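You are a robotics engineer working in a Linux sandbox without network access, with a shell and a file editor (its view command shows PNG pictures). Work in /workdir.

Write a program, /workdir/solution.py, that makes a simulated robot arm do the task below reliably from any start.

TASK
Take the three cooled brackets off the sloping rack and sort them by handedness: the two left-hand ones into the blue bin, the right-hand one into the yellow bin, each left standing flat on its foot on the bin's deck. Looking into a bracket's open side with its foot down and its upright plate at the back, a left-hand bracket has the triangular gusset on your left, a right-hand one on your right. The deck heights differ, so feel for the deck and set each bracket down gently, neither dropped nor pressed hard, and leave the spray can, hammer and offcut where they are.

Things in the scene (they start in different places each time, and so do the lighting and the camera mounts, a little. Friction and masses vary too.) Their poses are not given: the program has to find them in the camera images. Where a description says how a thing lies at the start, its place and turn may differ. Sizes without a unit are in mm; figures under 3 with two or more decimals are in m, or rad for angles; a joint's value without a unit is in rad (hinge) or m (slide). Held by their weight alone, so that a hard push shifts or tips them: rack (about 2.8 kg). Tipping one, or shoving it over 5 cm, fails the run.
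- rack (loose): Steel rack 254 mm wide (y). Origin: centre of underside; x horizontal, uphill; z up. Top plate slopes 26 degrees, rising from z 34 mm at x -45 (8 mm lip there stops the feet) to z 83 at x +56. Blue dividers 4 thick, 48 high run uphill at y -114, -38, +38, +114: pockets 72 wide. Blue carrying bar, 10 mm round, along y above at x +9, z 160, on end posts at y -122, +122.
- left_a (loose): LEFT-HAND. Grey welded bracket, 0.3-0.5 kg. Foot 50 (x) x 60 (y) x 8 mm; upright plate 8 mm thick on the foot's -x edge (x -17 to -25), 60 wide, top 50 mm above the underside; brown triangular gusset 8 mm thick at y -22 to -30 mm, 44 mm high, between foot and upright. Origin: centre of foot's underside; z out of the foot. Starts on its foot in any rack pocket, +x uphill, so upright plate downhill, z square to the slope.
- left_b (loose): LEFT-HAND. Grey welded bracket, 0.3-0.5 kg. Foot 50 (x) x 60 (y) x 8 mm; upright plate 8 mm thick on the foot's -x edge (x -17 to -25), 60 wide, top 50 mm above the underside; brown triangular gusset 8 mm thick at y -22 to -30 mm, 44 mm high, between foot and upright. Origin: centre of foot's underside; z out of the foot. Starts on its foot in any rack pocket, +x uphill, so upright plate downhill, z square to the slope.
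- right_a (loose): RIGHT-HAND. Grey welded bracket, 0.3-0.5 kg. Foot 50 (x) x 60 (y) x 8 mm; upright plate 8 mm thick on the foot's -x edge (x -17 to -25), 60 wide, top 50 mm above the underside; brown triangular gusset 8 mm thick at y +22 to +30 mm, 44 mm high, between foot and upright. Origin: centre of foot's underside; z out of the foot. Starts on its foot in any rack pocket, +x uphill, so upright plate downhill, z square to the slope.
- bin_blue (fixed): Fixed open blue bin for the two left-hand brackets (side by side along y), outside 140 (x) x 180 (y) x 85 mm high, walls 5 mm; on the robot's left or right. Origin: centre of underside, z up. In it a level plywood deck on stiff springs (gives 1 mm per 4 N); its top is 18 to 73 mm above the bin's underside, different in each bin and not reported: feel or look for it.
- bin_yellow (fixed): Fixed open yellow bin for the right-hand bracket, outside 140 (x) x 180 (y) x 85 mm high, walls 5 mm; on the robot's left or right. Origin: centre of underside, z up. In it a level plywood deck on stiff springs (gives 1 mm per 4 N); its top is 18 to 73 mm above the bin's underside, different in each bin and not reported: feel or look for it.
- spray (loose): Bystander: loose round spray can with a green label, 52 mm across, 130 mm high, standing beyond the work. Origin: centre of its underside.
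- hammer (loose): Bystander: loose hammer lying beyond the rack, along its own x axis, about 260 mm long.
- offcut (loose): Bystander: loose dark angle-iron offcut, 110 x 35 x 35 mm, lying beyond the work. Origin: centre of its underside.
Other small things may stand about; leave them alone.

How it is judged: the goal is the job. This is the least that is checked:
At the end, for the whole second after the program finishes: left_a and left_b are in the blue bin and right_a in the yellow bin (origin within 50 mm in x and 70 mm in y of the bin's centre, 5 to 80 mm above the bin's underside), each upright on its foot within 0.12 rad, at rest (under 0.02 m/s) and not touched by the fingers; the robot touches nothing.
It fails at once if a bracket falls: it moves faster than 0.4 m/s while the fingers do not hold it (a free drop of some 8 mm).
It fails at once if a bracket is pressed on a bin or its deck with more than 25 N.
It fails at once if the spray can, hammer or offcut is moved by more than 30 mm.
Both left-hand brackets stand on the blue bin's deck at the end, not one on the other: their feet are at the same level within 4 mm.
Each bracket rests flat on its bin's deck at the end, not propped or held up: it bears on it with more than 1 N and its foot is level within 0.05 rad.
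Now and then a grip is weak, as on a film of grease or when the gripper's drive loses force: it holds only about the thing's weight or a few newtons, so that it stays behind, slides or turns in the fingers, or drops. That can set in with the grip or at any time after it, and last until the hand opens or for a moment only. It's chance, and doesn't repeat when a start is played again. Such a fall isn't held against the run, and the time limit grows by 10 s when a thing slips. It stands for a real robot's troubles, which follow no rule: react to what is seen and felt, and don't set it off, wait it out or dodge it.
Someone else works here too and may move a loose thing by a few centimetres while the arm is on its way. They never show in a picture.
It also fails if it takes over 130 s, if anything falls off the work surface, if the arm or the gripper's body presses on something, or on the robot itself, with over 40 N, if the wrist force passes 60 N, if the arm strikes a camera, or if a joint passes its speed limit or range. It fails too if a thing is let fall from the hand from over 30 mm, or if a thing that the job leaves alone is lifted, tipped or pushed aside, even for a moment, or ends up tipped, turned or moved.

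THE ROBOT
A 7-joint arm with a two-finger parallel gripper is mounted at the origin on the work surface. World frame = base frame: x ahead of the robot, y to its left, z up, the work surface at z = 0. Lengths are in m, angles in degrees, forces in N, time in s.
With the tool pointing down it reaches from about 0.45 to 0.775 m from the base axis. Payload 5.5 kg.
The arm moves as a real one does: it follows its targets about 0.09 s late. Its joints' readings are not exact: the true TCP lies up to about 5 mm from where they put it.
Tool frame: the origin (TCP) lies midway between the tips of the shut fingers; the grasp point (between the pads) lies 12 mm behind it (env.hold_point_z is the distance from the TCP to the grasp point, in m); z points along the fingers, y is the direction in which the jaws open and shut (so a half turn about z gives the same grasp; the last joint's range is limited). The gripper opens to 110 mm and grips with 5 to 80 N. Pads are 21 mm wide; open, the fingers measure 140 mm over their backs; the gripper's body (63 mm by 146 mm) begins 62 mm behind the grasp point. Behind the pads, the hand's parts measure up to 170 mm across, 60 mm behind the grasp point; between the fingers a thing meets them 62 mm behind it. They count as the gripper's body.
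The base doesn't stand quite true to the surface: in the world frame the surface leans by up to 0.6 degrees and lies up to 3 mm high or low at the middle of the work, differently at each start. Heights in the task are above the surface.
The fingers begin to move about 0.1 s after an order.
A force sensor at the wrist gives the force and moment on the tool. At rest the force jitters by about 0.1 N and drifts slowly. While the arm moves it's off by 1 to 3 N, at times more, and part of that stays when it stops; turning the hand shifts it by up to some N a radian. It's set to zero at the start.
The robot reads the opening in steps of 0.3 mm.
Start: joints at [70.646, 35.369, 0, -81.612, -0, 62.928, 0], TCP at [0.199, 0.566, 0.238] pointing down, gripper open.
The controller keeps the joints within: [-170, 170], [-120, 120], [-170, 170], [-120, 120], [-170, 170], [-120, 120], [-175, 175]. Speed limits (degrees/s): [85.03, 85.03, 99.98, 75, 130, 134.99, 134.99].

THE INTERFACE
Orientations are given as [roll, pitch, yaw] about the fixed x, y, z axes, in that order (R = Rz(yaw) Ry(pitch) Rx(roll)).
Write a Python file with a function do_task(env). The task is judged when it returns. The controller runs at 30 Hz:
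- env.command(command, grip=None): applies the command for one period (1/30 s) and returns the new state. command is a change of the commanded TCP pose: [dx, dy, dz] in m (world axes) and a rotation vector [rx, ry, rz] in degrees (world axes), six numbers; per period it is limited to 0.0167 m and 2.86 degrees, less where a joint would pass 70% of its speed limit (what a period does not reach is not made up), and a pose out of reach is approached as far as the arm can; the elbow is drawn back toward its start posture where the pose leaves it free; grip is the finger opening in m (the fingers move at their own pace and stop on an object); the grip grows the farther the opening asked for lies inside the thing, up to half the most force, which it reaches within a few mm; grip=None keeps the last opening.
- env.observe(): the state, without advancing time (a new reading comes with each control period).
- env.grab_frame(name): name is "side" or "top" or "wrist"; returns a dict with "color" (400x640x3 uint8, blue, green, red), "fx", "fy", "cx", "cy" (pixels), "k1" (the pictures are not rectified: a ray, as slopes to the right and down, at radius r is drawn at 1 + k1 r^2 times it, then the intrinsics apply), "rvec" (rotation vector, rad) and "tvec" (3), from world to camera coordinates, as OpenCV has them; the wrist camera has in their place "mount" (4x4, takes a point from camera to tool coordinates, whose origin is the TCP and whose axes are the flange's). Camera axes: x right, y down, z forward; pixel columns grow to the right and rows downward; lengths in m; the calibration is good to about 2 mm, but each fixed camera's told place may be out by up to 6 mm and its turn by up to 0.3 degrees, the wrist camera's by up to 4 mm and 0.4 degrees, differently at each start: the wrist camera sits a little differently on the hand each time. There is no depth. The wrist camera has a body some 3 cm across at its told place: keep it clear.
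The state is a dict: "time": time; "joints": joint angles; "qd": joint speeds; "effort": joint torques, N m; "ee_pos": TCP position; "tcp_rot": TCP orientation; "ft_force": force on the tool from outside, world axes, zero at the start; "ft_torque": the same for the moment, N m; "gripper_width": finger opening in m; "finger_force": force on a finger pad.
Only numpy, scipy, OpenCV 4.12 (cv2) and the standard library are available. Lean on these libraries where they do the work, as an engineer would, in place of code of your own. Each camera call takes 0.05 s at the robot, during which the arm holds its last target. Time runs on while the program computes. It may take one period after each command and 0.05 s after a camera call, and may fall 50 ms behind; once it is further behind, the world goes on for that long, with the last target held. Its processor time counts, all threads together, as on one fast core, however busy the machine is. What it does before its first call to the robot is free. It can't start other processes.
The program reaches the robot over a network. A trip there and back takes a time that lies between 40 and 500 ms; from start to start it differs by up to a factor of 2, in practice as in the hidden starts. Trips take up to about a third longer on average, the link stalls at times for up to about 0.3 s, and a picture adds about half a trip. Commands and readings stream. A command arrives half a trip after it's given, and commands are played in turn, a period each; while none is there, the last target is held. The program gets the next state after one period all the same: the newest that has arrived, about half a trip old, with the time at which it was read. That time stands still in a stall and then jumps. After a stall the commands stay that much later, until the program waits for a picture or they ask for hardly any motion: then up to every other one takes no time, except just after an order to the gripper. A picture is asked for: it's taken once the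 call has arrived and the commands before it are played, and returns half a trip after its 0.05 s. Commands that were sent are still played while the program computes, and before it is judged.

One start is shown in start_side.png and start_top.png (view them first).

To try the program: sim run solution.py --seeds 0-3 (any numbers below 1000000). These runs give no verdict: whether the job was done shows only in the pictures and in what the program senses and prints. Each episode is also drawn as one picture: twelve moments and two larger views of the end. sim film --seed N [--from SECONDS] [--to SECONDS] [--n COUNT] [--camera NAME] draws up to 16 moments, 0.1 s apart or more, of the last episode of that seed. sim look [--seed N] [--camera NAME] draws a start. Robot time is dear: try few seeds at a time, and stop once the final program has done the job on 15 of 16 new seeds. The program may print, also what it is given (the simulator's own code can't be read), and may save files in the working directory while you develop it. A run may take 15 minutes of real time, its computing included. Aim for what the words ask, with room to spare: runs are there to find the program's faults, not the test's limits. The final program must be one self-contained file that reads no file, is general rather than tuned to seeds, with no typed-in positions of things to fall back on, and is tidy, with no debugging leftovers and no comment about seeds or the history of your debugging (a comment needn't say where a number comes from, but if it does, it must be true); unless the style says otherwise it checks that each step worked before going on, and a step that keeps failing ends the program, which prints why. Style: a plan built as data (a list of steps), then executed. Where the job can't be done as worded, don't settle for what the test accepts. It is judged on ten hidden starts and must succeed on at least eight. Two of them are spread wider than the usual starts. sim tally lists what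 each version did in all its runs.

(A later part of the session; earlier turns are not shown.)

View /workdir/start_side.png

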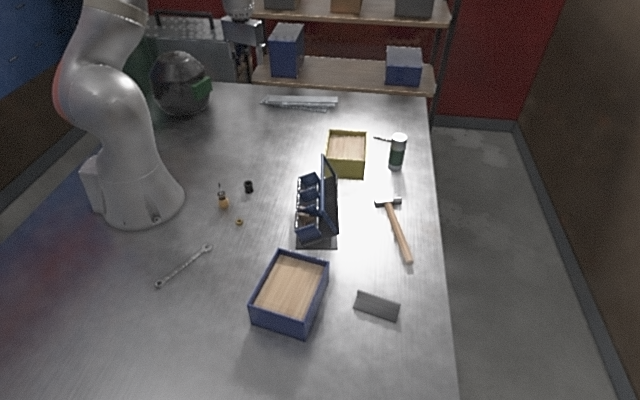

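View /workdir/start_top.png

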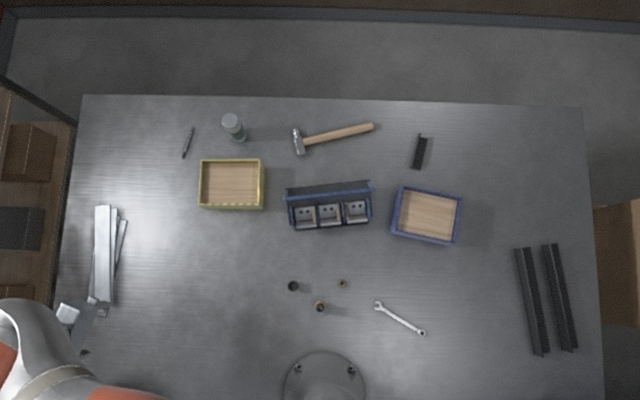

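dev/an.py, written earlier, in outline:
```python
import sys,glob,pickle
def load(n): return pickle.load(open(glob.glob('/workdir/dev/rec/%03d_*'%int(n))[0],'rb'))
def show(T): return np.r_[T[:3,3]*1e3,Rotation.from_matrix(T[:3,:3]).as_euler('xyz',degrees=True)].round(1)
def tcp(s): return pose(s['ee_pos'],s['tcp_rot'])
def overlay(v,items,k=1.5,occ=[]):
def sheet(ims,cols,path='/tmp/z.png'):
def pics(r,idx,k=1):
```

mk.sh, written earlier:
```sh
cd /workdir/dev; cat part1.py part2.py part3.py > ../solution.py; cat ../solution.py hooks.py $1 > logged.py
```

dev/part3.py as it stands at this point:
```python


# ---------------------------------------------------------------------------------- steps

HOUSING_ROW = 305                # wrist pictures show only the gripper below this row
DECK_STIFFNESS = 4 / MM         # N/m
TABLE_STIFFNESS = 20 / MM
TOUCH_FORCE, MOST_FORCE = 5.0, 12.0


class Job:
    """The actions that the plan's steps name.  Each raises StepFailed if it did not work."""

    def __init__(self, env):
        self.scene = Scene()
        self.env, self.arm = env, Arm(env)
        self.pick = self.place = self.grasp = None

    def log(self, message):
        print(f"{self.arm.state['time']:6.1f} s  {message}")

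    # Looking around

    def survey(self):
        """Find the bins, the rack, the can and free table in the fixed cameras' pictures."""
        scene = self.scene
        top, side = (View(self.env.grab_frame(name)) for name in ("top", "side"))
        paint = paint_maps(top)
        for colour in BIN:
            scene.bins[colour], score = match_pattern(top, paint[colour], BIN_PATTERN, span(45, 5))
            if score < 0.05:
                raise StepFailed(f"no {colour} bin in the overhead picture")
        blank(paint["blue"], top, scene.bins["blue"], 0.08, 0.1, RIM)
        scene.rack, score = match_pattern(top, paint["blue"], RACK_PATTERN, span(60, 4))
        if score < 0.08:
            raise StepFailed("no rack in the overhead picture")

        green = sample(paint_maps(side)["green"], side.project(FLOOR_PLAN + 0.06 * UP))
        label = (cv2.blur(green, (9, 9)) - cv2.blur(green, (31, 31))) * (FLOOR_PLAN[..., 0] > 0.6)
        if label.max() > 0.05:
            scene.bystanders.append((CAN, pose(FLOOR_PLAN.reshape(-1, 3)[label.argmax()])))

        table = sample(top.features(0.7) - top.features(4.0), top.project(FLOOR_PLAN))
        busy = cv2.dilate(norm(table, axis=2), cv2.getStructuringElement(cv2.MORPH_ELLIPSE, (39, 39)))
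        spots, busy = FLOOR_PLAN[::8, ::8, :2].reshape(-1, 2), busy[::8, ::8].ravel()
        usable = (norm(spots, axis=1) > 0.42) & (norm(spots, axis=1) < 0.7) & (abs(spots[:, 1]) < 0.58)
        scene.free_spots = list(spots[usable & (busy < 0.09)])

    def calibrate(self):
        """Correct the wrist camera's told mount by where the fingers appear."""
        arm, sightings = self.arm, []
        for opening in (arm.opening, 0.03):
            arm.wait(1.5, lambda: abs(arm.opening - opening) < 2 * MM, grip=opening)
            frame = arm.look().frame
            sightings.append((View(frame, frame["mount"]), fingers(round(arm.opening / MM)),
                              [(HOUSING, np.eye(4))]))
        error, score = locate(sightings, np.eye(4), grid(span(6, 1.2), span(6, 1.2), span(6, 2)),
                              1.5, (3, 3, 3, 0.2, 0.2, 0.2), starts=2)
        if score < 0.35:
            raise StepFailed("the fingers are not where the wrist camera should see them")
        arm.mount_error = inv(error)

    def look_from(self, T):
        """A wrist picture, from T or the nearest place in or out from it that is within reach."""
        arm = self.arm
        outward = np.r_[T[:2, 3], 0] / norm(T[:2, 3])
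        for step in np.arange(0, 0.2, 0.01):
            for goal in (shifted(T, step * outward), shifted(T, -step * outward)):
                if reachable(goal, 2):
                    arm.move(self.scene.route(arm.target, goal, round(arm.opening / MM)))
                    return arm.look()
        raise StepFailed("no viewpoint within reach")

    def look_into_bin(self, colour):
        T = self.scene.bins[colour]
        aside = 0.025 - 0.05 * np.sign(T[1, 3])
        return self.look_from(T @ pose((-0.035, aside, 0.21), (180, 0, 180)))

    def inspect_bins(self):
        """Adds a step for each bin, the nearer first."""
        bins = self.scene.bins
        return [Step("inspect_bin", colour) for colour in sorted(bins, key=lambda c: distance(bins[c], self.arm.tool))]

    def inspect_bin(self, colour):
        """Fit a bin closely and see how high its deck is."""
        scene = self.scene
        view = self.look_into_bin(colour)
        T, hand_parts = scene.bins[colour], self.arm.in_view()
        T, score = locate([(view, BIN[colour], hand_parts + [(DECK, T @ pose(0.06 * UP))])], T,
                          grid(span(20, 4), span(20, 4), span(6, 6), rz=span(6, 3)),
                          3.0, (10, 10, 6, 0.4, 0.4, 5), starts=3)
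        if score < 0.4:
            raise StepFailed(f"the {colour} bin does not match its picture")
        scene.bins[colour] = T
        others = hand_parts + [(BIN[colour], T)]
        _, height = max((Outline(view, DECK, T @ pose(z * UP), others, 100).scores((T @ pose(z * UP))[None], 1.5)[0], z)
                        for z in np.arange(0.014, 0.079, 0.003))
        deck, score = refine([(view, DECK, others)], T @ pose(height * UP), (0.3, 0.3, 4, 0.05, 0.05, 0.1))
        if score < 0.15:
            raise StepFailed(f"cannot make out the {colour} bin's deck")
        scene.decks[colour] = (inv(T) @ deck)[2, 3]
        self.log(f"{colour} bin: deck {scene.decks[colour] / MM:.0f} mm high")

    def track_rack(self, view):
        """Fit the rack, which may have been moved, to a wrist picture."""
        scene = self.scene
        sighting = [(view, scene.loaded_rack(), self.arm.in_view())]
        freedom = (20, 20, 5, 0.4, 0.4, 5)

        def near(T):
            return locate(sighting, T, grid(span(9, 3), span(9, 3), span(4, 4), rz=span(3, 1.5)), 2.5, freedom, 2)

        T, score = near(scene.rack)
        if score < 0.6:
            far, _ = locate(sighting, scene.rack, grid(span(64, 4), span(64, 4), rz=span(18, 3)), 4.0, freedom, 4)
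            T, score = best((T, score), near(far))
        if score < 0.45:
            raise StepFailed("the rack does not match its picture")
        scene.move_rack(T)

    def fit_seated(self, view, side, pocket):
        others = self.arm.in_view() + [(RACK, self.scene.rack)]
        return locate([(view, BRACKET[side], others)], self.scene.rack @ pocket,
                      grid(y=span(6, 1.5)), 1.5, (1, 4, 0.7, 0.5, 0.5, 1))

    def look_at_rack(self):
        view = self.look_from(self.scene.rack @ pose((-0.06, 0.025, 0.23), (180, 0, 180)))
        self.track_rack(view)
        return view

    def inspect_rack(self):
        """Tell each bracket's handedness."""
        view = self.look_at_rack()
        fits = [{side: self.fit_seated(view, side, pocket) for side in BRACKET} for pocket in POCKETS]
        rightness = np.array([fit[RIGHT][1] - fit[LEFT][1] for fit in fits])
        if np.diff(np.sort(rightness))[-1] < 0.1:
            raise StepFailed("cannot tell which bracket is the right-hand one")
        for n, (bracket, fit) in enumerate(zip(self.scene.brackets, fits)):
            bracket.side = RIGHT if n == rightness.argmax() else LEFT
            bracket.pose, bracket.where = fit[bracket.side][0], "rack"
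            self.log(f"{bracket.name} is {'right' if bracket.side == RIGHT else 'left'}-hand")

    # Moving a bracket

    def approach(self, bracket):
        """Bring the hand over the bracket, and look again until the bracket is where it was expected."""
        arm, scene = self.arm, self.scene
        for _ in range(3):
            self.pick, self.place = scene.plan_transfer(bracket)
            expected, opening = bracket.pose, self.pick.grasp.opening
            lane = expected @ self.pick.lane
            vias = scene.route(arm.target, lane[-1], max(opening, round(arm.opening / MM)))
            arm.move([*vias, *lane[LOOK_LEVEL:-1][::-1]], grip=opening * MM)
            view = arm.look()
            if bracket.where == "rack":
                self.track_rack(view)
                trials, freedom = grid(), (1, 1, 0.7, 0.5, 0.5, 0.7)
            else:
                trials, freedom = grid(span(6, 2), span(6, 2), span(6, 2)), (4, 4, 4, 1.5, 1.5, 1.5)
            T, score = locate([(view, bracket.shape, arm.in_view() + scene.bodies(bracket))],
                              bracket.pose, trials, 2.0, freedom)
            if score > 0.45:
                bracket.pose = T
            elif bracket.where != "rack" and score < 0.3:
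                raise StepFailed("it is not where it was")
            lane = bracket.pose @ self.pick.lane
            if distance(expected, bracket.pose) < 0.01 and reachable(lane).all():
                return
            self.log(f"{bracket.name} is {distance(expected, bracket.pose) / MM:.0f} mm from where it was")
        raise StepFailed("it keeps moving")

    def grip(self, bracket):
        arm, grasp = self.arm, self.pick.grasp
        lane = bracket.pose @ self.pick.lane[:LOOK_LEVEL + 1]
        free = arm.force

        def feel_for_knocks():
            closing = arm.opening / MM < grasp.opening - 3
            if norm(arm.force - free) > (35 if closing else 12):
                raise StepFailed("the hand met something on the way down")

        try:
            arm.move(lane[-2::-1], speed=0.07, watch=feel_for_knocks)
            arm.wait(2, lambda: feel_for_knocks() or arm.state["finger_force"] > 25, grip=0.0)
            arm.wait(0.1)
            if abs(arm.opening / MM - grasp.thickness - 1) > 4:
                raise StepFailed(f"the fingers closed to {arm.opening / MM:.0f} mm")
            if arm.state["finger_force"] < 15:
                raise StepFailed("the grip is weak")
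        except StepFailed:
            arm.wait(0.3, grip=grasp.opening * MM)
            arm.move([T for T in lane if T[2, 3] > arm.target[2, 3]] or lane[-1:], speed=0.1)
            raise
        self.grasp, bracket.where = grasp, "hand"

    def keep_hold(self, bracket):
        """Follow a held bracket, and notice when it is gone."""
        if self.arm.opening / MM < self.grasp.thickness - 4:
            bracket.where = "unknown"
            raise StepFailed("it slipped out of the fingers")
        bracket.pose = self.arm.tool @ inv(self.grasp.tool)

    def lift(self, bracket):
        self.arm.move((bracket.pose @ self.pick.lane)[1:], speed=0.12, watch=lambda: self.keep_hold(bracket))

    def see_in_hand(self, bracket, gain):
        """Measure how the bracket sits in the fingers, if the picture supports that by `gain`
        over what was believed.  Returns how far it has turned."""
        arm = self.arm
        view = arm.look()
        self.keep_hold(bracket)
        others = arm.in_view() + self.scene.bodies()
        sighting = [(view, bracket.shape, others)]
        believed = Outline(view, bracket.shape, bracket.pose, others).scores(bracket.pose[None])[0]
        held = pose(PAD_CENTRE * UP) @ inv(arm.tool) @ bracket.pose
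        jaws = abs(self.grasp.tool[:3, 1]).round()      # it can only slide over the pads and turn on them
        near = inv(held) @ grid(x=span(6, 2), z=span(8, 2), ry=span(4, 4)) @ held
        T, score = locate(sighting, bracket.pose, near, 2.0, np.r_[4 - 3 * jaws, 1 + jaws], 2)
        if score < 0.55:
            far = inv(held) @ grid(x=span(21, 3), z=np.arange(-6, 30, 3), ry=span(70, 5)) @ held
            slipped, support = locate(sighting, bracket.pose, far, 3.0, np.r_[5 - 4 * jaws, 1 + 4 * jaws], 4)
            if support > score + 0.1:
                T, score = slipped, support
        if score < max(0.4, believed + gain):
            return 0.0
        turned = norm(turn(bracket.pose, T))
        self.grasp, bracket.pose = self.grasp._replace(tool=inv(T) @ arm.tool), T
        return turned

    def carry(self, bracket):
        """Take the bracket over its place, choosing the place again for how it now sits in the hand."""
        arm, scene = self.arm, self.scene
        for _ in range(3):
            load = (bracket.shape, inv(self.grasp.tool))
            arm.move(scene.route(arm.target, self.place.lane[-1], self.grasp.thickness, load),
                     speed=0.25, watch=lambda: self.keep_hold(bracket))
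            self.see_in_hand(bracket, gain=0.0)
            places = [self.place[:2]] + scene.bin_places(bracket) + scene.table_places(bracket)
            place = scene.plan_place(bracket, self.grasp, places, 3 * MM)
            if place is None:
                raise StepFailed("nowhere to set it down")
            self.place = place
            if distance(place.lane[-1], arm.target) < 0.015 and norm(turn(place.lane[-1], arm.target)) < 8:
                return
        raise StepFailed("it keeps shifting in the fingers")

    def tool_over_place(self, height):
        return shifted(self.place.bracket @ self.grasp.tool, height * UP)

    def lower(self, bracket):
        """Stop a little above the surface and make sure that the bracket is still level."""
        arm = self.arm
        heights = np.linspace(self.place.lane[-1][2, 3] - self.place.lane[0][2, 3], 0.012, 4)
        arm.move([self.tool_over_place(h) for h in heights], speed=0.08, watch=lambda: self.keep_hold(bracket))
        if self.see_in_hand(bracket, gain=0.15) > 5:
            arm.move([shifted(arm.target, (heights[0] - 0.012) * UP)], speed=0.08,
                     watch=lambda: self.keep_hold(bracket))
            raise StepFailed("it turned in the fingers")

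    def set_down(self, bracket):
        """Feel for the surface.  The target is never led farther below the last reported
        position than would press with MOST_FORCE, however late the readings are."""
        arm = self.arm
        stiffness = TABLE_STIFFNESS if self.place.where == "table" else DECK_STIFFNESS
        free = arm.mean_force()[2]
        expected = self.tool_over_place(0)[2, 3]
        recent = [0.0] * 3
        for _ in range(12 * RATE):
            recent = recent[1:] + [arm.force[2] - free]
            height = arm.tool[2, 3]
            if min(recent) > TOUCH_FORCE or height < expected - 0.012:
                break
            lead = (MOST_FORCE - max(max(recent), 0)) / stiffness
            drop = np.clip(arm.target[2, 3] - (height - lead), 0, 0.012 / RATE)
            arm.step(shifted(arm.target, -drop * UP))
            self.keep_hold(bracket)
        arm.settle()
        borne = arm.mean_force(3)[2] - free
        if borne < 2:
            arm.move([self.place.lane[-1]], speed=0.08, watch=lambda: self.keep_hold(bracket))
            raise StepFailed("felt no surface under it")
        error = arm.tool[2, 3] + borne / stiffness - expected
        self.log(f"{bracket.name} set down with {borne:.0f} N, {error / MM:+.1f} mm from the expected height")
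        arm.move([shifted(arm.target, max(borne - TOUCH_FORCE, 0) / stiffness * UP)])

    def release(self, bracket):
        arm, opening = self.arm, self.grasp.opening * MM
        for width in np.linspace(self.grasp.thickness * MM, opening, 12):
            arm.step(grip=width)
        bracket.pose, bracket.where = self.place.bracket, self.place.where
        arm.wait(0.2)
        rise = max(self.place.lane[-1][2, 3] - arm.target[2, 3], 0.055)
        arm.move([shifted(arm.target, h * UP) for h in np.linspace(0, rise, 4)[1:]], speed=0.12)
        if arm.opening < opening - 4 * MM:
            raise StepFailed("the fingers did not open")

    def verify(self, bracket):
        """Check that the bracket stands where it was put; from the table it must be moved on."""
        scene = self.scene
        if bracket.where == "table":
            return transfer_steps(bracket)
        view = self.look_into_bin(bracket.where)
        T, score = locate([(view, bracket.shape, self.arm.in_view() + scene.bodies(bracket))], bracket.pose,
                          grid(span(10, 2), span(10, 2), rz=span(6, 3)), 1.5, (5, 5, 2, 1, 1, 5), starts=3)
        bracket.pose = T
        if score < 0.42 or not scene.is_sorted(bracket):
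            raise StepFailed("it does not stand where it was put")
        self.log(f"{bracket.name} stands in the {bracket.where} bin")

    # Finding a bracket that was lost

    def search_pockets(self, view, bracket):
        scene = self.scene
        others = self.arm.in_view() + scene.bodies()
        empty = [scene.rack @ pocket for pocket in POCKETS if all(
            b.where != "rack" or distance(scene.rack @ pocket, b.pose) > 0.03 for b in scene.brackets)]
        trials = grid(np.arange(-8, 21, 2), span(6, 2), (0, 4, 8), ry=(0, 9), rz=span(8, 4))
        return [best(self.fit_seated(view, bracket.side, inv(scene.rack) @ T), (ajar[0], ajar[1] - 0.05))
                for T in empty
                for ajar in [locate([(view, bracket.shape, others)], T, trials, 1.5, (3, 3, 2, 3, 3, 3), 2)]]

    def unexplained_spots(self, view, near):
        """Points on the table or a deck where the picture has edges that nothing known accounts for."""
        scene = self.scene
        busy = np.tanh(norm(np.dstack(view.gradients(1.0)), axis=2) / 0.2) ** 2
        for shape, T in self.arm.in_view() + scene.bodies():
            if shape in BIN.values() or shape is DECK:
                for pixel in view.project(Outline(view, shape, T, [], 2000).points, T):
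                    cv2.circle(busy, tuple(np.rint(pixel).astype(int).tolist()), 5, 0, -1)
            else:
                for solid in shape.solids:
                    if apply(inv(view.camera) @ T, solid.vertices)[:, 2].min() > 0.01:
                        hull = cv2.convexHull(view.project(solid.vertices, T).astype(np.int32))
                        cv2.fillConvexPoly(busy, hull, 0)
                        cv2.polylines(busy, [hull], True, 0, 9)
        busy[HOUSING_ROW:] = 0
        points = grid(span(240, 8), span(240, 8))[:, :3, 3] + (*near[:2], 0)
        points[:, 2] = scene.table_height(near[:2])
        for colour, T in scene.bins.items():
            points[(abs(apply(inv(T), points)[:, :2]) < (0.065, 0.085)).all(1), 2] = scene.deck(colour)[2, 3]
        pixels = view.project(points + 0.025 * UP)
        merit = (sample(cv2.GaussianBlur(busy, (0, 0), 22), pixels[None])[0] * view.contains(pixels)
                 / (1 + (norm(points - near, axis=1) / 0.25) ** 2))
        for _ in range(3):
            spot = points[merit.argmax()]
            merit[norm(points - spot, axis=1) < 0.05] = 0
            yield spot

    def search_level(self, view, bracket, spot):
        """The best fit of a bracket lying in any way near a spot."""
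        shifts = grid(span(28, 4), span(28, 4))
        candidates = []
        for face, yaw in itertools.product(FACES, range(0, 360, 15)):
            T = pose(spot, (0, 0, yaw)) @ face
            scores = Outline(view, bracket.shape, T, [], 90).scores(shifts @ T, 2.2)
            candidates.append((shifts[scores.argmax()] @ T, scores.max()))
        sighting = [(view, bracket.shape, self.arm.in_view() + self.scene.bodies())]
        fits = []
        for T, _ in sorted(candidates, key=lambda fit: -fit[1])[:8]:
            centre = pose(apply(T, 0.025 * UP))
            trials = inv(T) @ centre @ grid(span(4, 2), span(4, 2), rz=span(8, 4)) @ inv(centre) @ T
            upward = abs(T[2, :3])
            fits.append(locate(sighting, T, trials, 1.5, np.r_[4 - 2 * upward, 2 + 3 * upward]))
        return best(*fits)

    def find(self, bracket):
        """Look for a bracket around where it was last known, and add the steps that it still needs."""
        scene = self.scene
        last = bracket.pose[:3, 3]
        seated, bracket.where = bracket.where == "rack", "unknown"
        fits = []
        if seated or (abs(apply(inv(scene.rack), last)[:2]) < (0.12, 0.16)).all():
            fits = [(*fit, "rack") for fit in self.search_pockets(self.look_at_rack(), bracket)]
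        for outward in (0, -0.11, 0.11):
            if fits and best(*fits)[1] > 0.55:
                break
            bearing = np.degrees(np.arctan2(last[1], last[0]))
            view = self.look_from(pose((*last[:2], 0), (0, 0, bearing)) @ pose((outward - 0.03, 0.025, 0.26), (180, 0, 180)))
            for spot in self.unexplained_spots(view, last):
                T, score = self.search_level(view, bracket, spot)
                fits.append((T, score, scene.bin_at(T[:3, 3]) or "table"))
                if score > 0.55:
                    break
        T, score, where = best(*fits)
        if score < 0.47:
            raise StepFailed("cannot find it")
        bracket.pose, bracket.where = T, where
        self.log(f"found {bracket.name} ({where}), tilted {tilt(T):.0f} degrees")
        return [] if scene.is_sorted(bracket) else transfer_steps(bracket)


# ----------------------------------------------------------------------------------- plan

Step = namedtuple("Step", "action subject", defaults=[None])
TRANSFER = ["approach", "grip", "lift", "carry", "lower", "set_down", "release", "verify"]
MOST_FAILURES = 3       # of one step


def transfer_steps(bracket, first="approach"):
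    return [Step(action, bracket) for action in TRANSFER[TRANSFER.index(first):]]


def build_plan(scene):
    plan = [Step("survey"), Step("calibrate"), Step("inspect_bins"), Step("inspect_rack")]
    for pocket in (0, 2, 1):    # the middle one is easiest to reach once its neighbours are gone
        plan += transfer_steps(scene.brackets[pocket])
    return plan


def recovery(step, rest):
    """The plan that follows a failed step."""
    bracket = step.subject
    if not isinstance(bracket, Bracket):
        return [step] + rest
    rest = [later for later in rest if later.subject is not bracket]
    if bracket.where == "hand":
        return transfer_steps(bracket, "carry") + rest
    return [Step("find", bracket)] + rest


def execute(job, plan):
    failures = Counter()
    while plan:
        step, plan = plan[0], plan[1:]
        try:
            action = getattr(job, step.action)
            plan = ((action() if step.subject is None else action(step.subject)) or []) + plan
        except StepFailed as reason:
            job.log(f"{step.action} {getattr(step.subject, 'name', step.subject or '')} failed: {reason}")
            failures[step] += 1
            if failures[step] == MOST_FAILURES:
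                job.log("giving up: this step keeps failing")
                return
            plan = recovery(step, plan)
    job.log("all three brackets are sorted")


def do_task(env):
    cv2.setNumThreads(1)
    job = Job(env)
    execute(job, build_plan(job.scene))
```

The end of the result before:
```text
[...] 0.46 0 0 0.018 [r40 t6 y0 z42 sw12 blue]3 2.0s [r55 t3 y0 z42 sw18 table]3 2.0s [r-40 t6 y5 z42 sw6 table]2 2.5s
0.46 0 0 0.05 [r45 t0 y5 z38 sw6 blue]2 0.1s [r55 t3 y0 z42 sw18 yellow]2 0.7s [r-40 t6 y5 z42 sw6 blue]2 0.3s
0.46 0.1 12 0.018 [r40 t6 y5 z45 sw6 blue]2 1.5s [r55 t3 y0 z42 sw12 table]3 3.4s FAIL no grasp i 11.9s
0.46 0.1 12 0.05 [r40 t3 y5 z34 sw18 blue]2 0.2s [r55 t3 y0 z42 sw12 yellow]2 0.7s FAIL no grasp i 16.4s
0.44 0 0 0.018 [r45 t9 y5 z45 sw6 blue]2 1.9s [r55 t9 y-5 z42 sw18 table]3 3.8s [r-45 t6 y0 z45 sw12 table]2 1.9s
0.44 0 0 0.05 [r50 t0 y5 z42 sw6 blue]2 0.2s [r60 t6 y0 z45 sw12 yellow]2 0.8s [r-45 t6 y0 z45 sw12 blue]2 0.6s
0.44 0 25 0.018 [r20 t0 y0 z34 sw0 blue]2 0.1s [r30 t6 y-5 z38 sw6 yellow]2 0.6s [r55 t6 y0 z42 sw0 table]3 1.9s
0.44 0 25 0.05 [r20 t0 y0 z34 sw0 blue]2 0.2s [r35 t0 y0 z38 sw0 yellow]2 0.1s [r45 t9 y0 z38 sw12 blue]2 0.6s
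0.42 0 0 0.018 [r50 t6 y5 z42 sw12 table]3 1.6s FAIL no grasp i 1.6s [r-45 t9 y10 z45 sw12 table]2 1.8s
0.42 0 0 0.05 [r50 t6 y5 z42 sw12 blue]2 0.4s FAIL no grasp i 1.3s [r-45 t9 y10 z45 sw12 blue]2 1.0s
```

```bash
cd /workdir/dev && sed -i 's/        if score < 0.45:\n            raise StepFailed("the rack/X/; s/max(0.4, believed + gain)/max(0.5, believed + gain)/' part3.py && python3 - <<'E'
s=open('part3.py').read()
s=s.replace('''        if score < 0.45:
            raise StepFailed("the rack''','''        if score < 0.52:
            raise StepFailed("the rack''')
open('part3.py','w').write(s)
E
cat > force_table.py <<'E'
_bp=Scene.bin_places
Scene.bin_places=lambda s,b: [] if b.where in('rack',) else _bp(s,b)
_pl=build_plan
build_plan=lambda sc:_pl(sc)[:12]
E
sh mk.sh force_table.py; cd ..; sim run dev/logged.py --seeds 9; sh dev/mk.sh; sim run dev/logged.py --seeds 7-8
```

```text
seed 9: ran (60.55 s, 0.86 s of it while the program computed)
  peaks (forces smoothed over 0.04 s; joint_speed as a share of its limit): {'wrist_N': 15.31, 'joint_speed': 0.47}
  printed:
    rack [552.0, -84.0, 0.0, 0.0, 0.0, 4.0] bins {'blue': [520.0, 272.0, 0.0, 0.0, 0.0, 10.0], 'yellow': [360.0, -252.0, 0.0, 0.0, 0.0, -10.0]} can [[700.0, 176.0]] spots 92
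       6.1 s  blue bin: deck 56 mm high
       8.7 s  yellow bin: deck 47 mm high
      10.5 s  bracket 1 is left-hand
      10.5 s  bracket 2 is right-hand
      10.5 s  bracket 3 is left-hand
       grasp roll 10 tip 3 [-21.   0.  34.] table
      16.4 s  lift bracket 1 failed: it slipped out of the fingers
      18.9 s  found bracket 1 (rack), tilted 26 degrees
       grasp roll 10 tip 3 [-21.   0.  34.] table
      36.3 s  bracket 1 set down with 9 N, +3.0 mm from the expected height
       grasp roll -0 tip 0 [-21.   0.  34.] blue
      54.5 s  bracket 1 set down with 11 N, +2.0 mm from the expected height
      59.0 s  bracket 1 stands in the blue bin
      59.0 s  all three brackets are sorted
    /workdir/dev/rec/006_9448.pkl
seed 9 drawn, picture: /workdir/pics/film_23_9.png
1 run
seed 7: ran (53.28 s, 5.69 s of it while the program computed)
  peaks (forces smoothed over 0.04 s; joint_speed as a share of its limit): {'wrist_N': 33.06, 'joint_speed': 0.52}
  printed:
    rack [464.0, 36.0, 0.0, 0.0, 0.0, -4.0] bins {'blue': [588.0, -348.0, 0.0, 0.0, 0.0, 10.0], 'yellow': [344.0, 296.0, 0.0, 0.0, 0.0, -5.0]} can [[720.0, 244.0]] spots 129
       4.8 s  yellow bin: deck 68 mm high
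       7.8 s  blue bin: deck 41 mm high
       9.9 s  bracket 1 is left-hand
       9.9 s  bracket 2 is right-hand
       9.9 s  bracket 3 is left-hand
       grasp roll 55 tip 3 [-21.   5.  45.] blue
      25.1 s  bracket 1 set down with 10 N, +7.9 mm from the expected height
      29.6 s  bracket 1 stands in the blue bin
       grasp roll -30 tip 3 [-21.   0.  34.] blue
      35.0 s  grip bracket 3 failed: the hand met something on the way down
      38.8 s  found bracket 3 (table), tilted 135 degrees
      38.8 s  approach bracket 3 failed: no grasp is both within reach and clear of obstacles
      42.1 s  found bracket 3 (table), tilted 135 degrees
      42.1 s  approach bracket 3 failed: no grasp is both within reach and clear of obstacles
      50.9 s  found bracket 3 (table), tilted 135 degrees
      50.9 s  approach bracket 3 failed: no grasp is both within reach and clear of obstacles
      50.9 s  giving up: this step keeps failing
    /workdir/dev/rec/008_1985.pkl
seed 8: ran (43.74 s, 2.62 s of it while the program computed)
  peaks (forces smoothed over 0.04 s; joint_speed as a share of its limit): {'wrist_N': 38.61, 'joint_speed': 0.54}
  printed:
    rack [520.0, -24.0, 0.0, 0.0, 0.0, 0.0] bins {'blue': [508.0, 316.0, 0.0, 0.0, 0.0, -5.0], 'yellow': [368.0, -284.0, 0.0, 0.0, 0.0, -5.0]} can [[736.0, 236.0]] spots 86
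       4.9 s  blue bin: deck 39 mm high
       7.6 s  yellow bin: deck 37 mm high
       9.4 s  bracket 1 is right-hand
       9.4 s  bracket 2 is left-hand
       9.4 s  bracket 3 is left-hand
       grasp roll 25 tip 3 [-21.   0.  34.] yellow
      22.6 s  bracket 1 set down with 11 N, +2.9 mm from the expected height
      27.0 s  bracket 1 stands in the yellow bin
       grasp roll -30 tip 0 [-21.   0.  34.] blue
      32.0 s  grip bracket 3 failed: the hand met something on the way down
      35.6 s  found bracket 3 (table), tilted 135 degrees
      35.6 s  approach bracket 3 failed: no grasp is both within reach and clear of obstacles
      38.7 s  found bracket 3 (table), tilted 134 degrees
      38.7 s  approach bracket 3 failed: no grasp is both within reach and clear of obstacles
      41.9 s  found bracket 3 (table), tilted 135 degrees
      41.9 s  approach bracket 3 failed: no grasp is both within reach and clear of obstacles
      41.9 s  giving up: this step keeps failing
    /workdir/dev/rec/007_9821.pkl
seed 7 drawn, picture: /workdir/pics/film_25_7.png
seed 8 drawn, picture: /workdir/pics/film_25_8.png
2 run
```

```bash
cd /workdir/dev; python3 - <<'E'
from an import *
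def tr(r,name,k,a=0,b=0,st=2):
    M=r['marks']; i=[j for j,m in enumerate(M) if m[1]==name][k]
    for s,g,c in r['states'][M[i][2]+a:M[i+1][2]+b:st]: print(round(s['time'],2),g,(np.array(s['ee_pos'])*1e3).round(1),s['ft_force'].round(1),round(s['gripper_width']*1e3,1),round(s['finger_force'],1))
    print()
r=load(6); tr(r,'grip',0,52,50); tr(r,'set_down',0,-0,0,6)
r=load(7); tr(r,'grip',1,40,0)
r=load(8); tr(r,'grip',1,40,0)
for n in (7,8):
  r=load(n)
  for i,c,nm,T0,T,s,m in r['fits'][10:24]: print(i,m,nm,round(s,2),show(inv(T0)@T))
sheet(pics(load(7),range(11,14))+pics(load(8),range(8,14))+pics(load(6),range(7,13)),3)
E
```

View /tmp/z.png

```text
15.06 0.0 [ 497.2 -161.3   61.5] [-0.6  0.8 -0.9] 28.1 0.0
15.12 0.0 [ 497.7 -161.3   60.3] [-0.7  0.2 -0.6] 28.1 0.0
15.19 0.0 [ 498.  -161.3   59.6] [-0.8 -0.2 -0.2] 28.1 0.0
15.26 0.0 [ 498.1 -161.3   59.5] [-0.9 -0.2 -0.1] 28.1 0.0
15.32 0.0 [ 498.1 -161.3   59.5] [-0.8 -0.2 -0.1] 21.2 0.0
15.38 0.0 [ 498.1 -161.3   59.5] [-6.2 -1.1 14.8] 8.6 40.0
15.44 None [ 498.1 -161.3   59.7] [-8.4 -0.4 13.2] 8.6 39.9
15.53 None [ 498.1 -161.3   59.7] [-8.3 -0.2 13. ] 8.6 39.9
15.59 None [ 498.2 -161.4   59.7] [ 2.2  0.2 -1.2] 7.9 34.0
15.66 None [ 498.3 -161.4   59.6] [ 2.5  0.  -1.2] 7.9 32.4
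15.72 None [ 498.3 -161.3   59.6] [ 2.5 -0.1 -1.2] 7.9 32.3
15.78 None [ 498.3 -161.4   59.6] [ 2.5 -0.1 -1.2] 7.9 32.3
15.86 None [ 498.3 -161.3   59.6] [ 2.5 -0.2 -1.2] 7.9 32.3
15.93 None [ 498.2 -161.4   59.6] [ 3.  -0.2 -2.2] 7.9 32.3
15.98 None [ 498.1 -161.4   59.9] [ 3.3  0.1 -2.5] 7.9 32.3
16.06 None [ 497.6 -161.3   61.1] [ 3.5  0.2 -2.6] 7.9 32.3
16.12 None [ 496.6 -161.3   63.3] [ 2.9  0.7 -3.6] 7.9 32.3
16.19 None [ 494.5 -161.4   68.1] [ 2.3  0.4 -3.7] 7.9 32.3
16.26 None [ 492.  -161.5   74.1] [ 2.6 -0.1 -2.9] 7.9 32.3
16.32 None [ 489.  -161.7   80.9] [ 0.5 -0.4 -2.8] 7.6 32.3
16.39 None [ 486.1 -161.8   88.2] [-0.1  1.  -0.1] 4.0 0.0
16.46 None [ 483.7 -161.9   95.6] [-1.1  0.9 -0.4] 1.0 0.0
16.52 None [ 482.1 -161.9  103.3] [-1.1  0.1 -0.6] 0.3 0.0
16.59 None [ 481.2 -161.9  111.1] [-0.8 -0.1 -0.8] 0.3 0.0
16.66 None [ 480.9 -161.8  118.9] [-0.7 -0.3 -0. ] 0.3 0.0
16.73 None [ 480.8 -161.8  126.9] [-1.  -0.1 -0.3] 0.3 0.0
16.79 None [ 480.9 -161.7  134.8] [-1.3 -0.4  3.1] 0.3 0.0
16.86 None [ 481.1 -161.6  139. ] [-0.8 -0.5  1.1] 0.3 0.0
16.92 None [ 481.2 -160.9  140.1] [-1.4 -0.9 -1.2] 0.3 0.0
16.98 None [ 481.7 -159.1  140.9] [-1.5 -1.2 -1.5] 0.3 0.0
17.06 None [ 483.2 -153.9  143.2] [-2.2 -1.5 -1.5] 0.3 0.0
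17.12 None [ 485.  -147.5  146. ] [-0.1 -1.  -1. ] 0.3 0.0

29.62 None [ 499.3 -314.7   37. ] [-0.8 -0.2 -3.5] 7.9 39.9
29.82 None [ 499.3 -314.7   37. ] [-0.9 -0.1 -3.6] 7.9 39.9
30.02 None [ 499.3 -314.7   37. ] [-0.9 -0.1 -3.5] 7.9 39.9
30.23 None [ 499.3 -314.7   36.6] [-0.6 -0.1 -3.4] 7.9 39.9
30.43 None [ 499.3 -314.7   36.3] [-0.9 -0.1 -3.6] 7.9 39.9
30.62 None [ 499.3 -314.7   36.2] [-0.7 -0.  -3.3] 7.9 39.9
30.82 None [ 499.3 -314.7   35.6] [-0.7  0.  -3.5] 7.9 39.9
31.02 None [ 499.3 -314.7   35.5] [-0.8  0.  -3.6] 7.9 39.9
31.21 None [ 499.3 -314.7   35.1] [-0.9 -0.  -3.6] 7.9 39.9
31.41 None [ 499.3 -314.7   34.8] [-1.   0.  -3.5] 7.9 39.9
31.62 None [ 499.3 -314.7   34.5] [-0.9  0.1 -3.6] 7.9 39.9
31.82 None [ 499.3 -314.7   34.1] [-1.  -0.1 -3.7] 7.9 39.9
32.02 None [ 499.3 -314.7   34. ] [-1.  -0.  -3.5] 7.9 39.9
32.23 None [ 499.3 -314.7   33.5] [-1.  -0.  -3.7] 7.9 39.9
32.42 None [ 499.3 -314.7   33.3] [-0.9 -0.1 -3.6] 7.9 39.9
32.62 None [ 499.3 -314.7   33. ] [-1.1  0.1 -3.7] 7.9 39.9
32.83 None [ 499.3 -314.7   32.6] [-0.9 -0.2 -3.7] 7.9 39.9
33.01 None [ 499.3 -314.7   32.5] [-0.9 -0.1 -3.5] 7.9 39.9
33.21 None [ 499.3 -314.7   32. ] [-0.6 -0.4 -3.7] 7.9 39.9
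33.42 None [ 499.3 -314.7   31.8] [-1.  -0.2 -3.7] 7.9 39.9
33.62 None [ 499.3 -314.7   31.4] [-0.9 -0.2 -3.7] 7.9 39.9
33.83 None [ 499.3 -314.7   31.1] [-0.9 -0.2 -3.5] 7.9 39.9
34.02 None [ 499.3 -314.7   30.9] [-0.9 -0.2 -3.5] 7.9 39.9
34.23 None [ 499.3 -314.7   30.5] [-0.9 -0.3 -3.6] 7.9 39.9
34.41 None [ 499.3 -314.7   30.3] [-0.8 -0.2 -3.5] 7.9 39.9
34.62 None [ 499.3 -314.7   29.9] [-0.9 -0.1 -3.6] 7.9 39.9
34.83 None [ 499.3 -314.7   29.7] [-0.8 -0.2 -3.6] 7.9 39.9
35.02 None [ 499.3 -314.7   29.3] [-0.8 -0.2 -3.8] 7.9 39.9
35.23 None [ 499.3 -314.7   29. ] [-0.8 -0.2 -3.7] 7.9 39.9
35.42 None [ 499.3 -314.7   28.7] [-0.9 -0.1 -3.8] 7.9 39.9
35.62 None [ 499.3 -314.7   28.3] [-1.  -0.1 -3.7] 7.9 39.9
35.83 None [ 499.3 -314.7   28.1] [-0.9 -0.2 -3.6] 7.9 39.9
36.02 None [ 499.3 -314.7   27.8] [-1.7  0.4 -0.2] 7.9 39.9
36.23 None [ 499.4 -314.7   27.7] [-2.4  1.   4.3] 7.9 39.9
36.42 None [ 499.4 -314.7   27.6] [-3.   1.5  9.1] 7.9 39.9
36.62 None [ 499.5 -314.7   27.6] [-3.1  1.5  9.3] 7.9 39.9

30.98 0.028 [470.9  54.7  72.3] [-2.7  1.  -0.8] 28.1 1.4
31.04 None [470.9  54.7  70.2] [-2.3  1.  -0.1] 28.1 1.3
31.11 None [471.   54.7  69.9] [-2.6  0.8  0.7] 28.1 1.3
31.18 None [471.   54.7  69.8] [-2.4  0.7  0.6] 28.1 1.3
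31.24 None [471.   54.7  69.8] [-2.5  0.7  0.7] 28.1 1.3
31.31 None [471.   54.7  69.9] [-2.4  0.5  0.4] 28.1 1.2
31.38 None [471.   54.7  70.3] [-1.3  0.6 -0.2] 28.1 0.8
31.44 None [471.   54.7  71.5] [-0.3 -0.3 -0.8] 28.1 0.1
31.51 None [470.9  54.7  74.1] [ 0.7  0.5 -1.3] 28.1 0.0
31.57 None [470.6  54.7  78.3] [ 1.2  0.1 -0.4] 28.1 0.0
31.65 None [470.4  54.7  84.6] [ 0.4  0.5 -0.7] 28.1 0.0
31.7 None [470.3  54.7  89.3] [0.1 0.5 0.3] 28.1 0.0
31.77 None [470.   54.7  95.9] [-0.2  0.3  0.2] 28.1 0.0
31.83 None [470.   54.8 102.6] [ 0.2  1.  -0.1] 28.1 0.0
31.91 None [469.8  54.7 110. ] [ 0.2  0.  -0.2] 28.1 0.0
31.98 None [469.8  54.8 116.5] [0.  1.1 0. ] 28.1 0.0
32.04 None [469.8  54.8 122.3] [0.3 0.1 0.7] 28.1 0.0

33.83 0.028 [416.5 112.1  77.4] [-5.9  1.4  4.6] 28.1 3.3
33.9 0.028 [416.7 112.1  72.4] [-3.6  0.5 -1.4] 28.1 1.5
33.97 None [416.8 112.1  70.1] [-2.9  1.1 -0.8] 28.1 1.3
34.03 None [416.8 112.1  69.7] [-3.   0.8  0.2] 28.1 1.4
34.11 None [416.9 112.1  69.7] [-3.   0.9  0.5] 28.1 1.5
34.17 None [416.9 112.1  69.7] [-2.9  0.7  0.6] 28.1 1.4
34.23 None [416.9 112.1  69.7] [-2.9  0.7  0.3] 28.1 1.4
34.3 None [416.9 112.1  69.9] [-2.5  0.7 -0.5] 28.1 1.1
34.37 None [416.8 112.1  70.9] [-0.8  0.1 -1.1] 28.1 0.3
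34.44 None [416.8 112.1  73.5] [-0.   0.  -1.2] 28.1 0.0
34.5 None [416.6 112.1  76.9] [ 0.6  0.7 -1.8] 28.1 0.0
34.57 None [416.4 112.1  82.1] [-0.5  0.8 -0.4] 28.1 0.0
34.63 None [416.2 112.1  88.3] [-0.2  0.1 -0.4] 28.1 0.0
34.7 None [416.  112.1  94.9] [ 0.6  0.4 -0.2] 28.1 0.0
34.77 None [415.8 112.2 102.4] [-0.1  0.5  0.2] 28.1 0.0
34.83 None [415.7 112.1 108.2] [-0.7 -0.3 -0.7] 28.1 0.0
34.9 None [415.6 112.1 114.8] [ 0.3  0.4 -0.8] 28.1 0.0
34.97 None [415.6 112.  121.2] [-0.2  0.2  1.2] 28.1 0.0
35.02 None [415.6 112.  126.3] [-0.1  0.6  0.1] 28.1 0.0

6 inspect_rack L 0.8 [-0.1  1.8 -0.1 -0.1  0.1 -0.1]
6 inspect_rack R 0.49 [-0.   3.3 -0.1 -0.   0.1 -0.2]
7 approach rack 0.74 [-0.2  0.3  1.2  0.2  0.2  0.4]
7 approach R 0.88 [-0.1  0.1  0.2  0.  -0.1 -0.5]
8 carry R 0.67 [ 0.1  1.2 -4.7  0.8 -0.1 -0.2]
9 lower R 0.64 [ 0.1 -0.  -0.2 -1.   0.1 -0.2]
10 verify R 0.81 [-1.2 -1.3  1.  -0.1  0.2 -0.2]
11 approach rack 0.79 [ 0.3 -0.1 -0.8  0.  -0.1 -0.4]
11 approach L 0.77 [ 0.2 -0.5  0.3  0.  -0.   0.1]
12 find rack 0.81 [ 9.3 -3.8 -0.5 -0.1  0.  -5.1]
12 find L 0.22 [19.6  2.2  0.4 -1.3 -0.7 -5.1]
12 find L 0.22 [ 0.3  1.7 -0.1  0.   0.   0.2]
12 find L 0.36 [14.4 -4.9  7.3  0.4  0.3  0.8]
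12 find L 0.22 [ 0.2 -1.9 -0.1  0.  -0.   0.1]
6 inspect_rack L 0.82 [ 0.  -0.1 -0.1 -0.   0.1  0.1]
6 inspect_rack R 0.52 [-0.1  7.4 -0.   0.   0.1  0.3]
7 approach rack 0.66 [ 1.2 -1.7  1.9  0.1 -0.1 -0.1]
7 approach L 0.79 [-0.   0.5  0.1  0.2  0.   0.1]
8 carry L 0.55 [ 0.   0.7 -1.5  3.7 -0.9 -0.7]
9 lower L 0.44 [-0.1 -0.7  1.3 -0.4 -0.1 -0.3]
9 lower L 0.47 [  0.1 -10.3  -5.4 -14.7  -0.1   0.2]
10 verify L 0.76 [ 0.1  1.1  0.8 -0.1 -0.  -0.1]
11 approach rack 0.75 [-0.9  1.4 -0.9  0.2  0.1 -0.1]
11 approach L 0.75 [ 0.1 -0.5  0.2  0.1 -0.   0. ]
12 find rack 0.83 [ 9.7 -2.9 -1.   0.1 -0.1 -4.9]
12 find L 0.19 [20.6  2.3  0.2 -1.1 -0.9 -4.7]
12 find L 0.22 [ 0.1  1.7 -0.1 -0.   0.   0.1]
12 find L 0.33 [ 4.6 -2.3  3.8  2.3  9.2  2.1]
```

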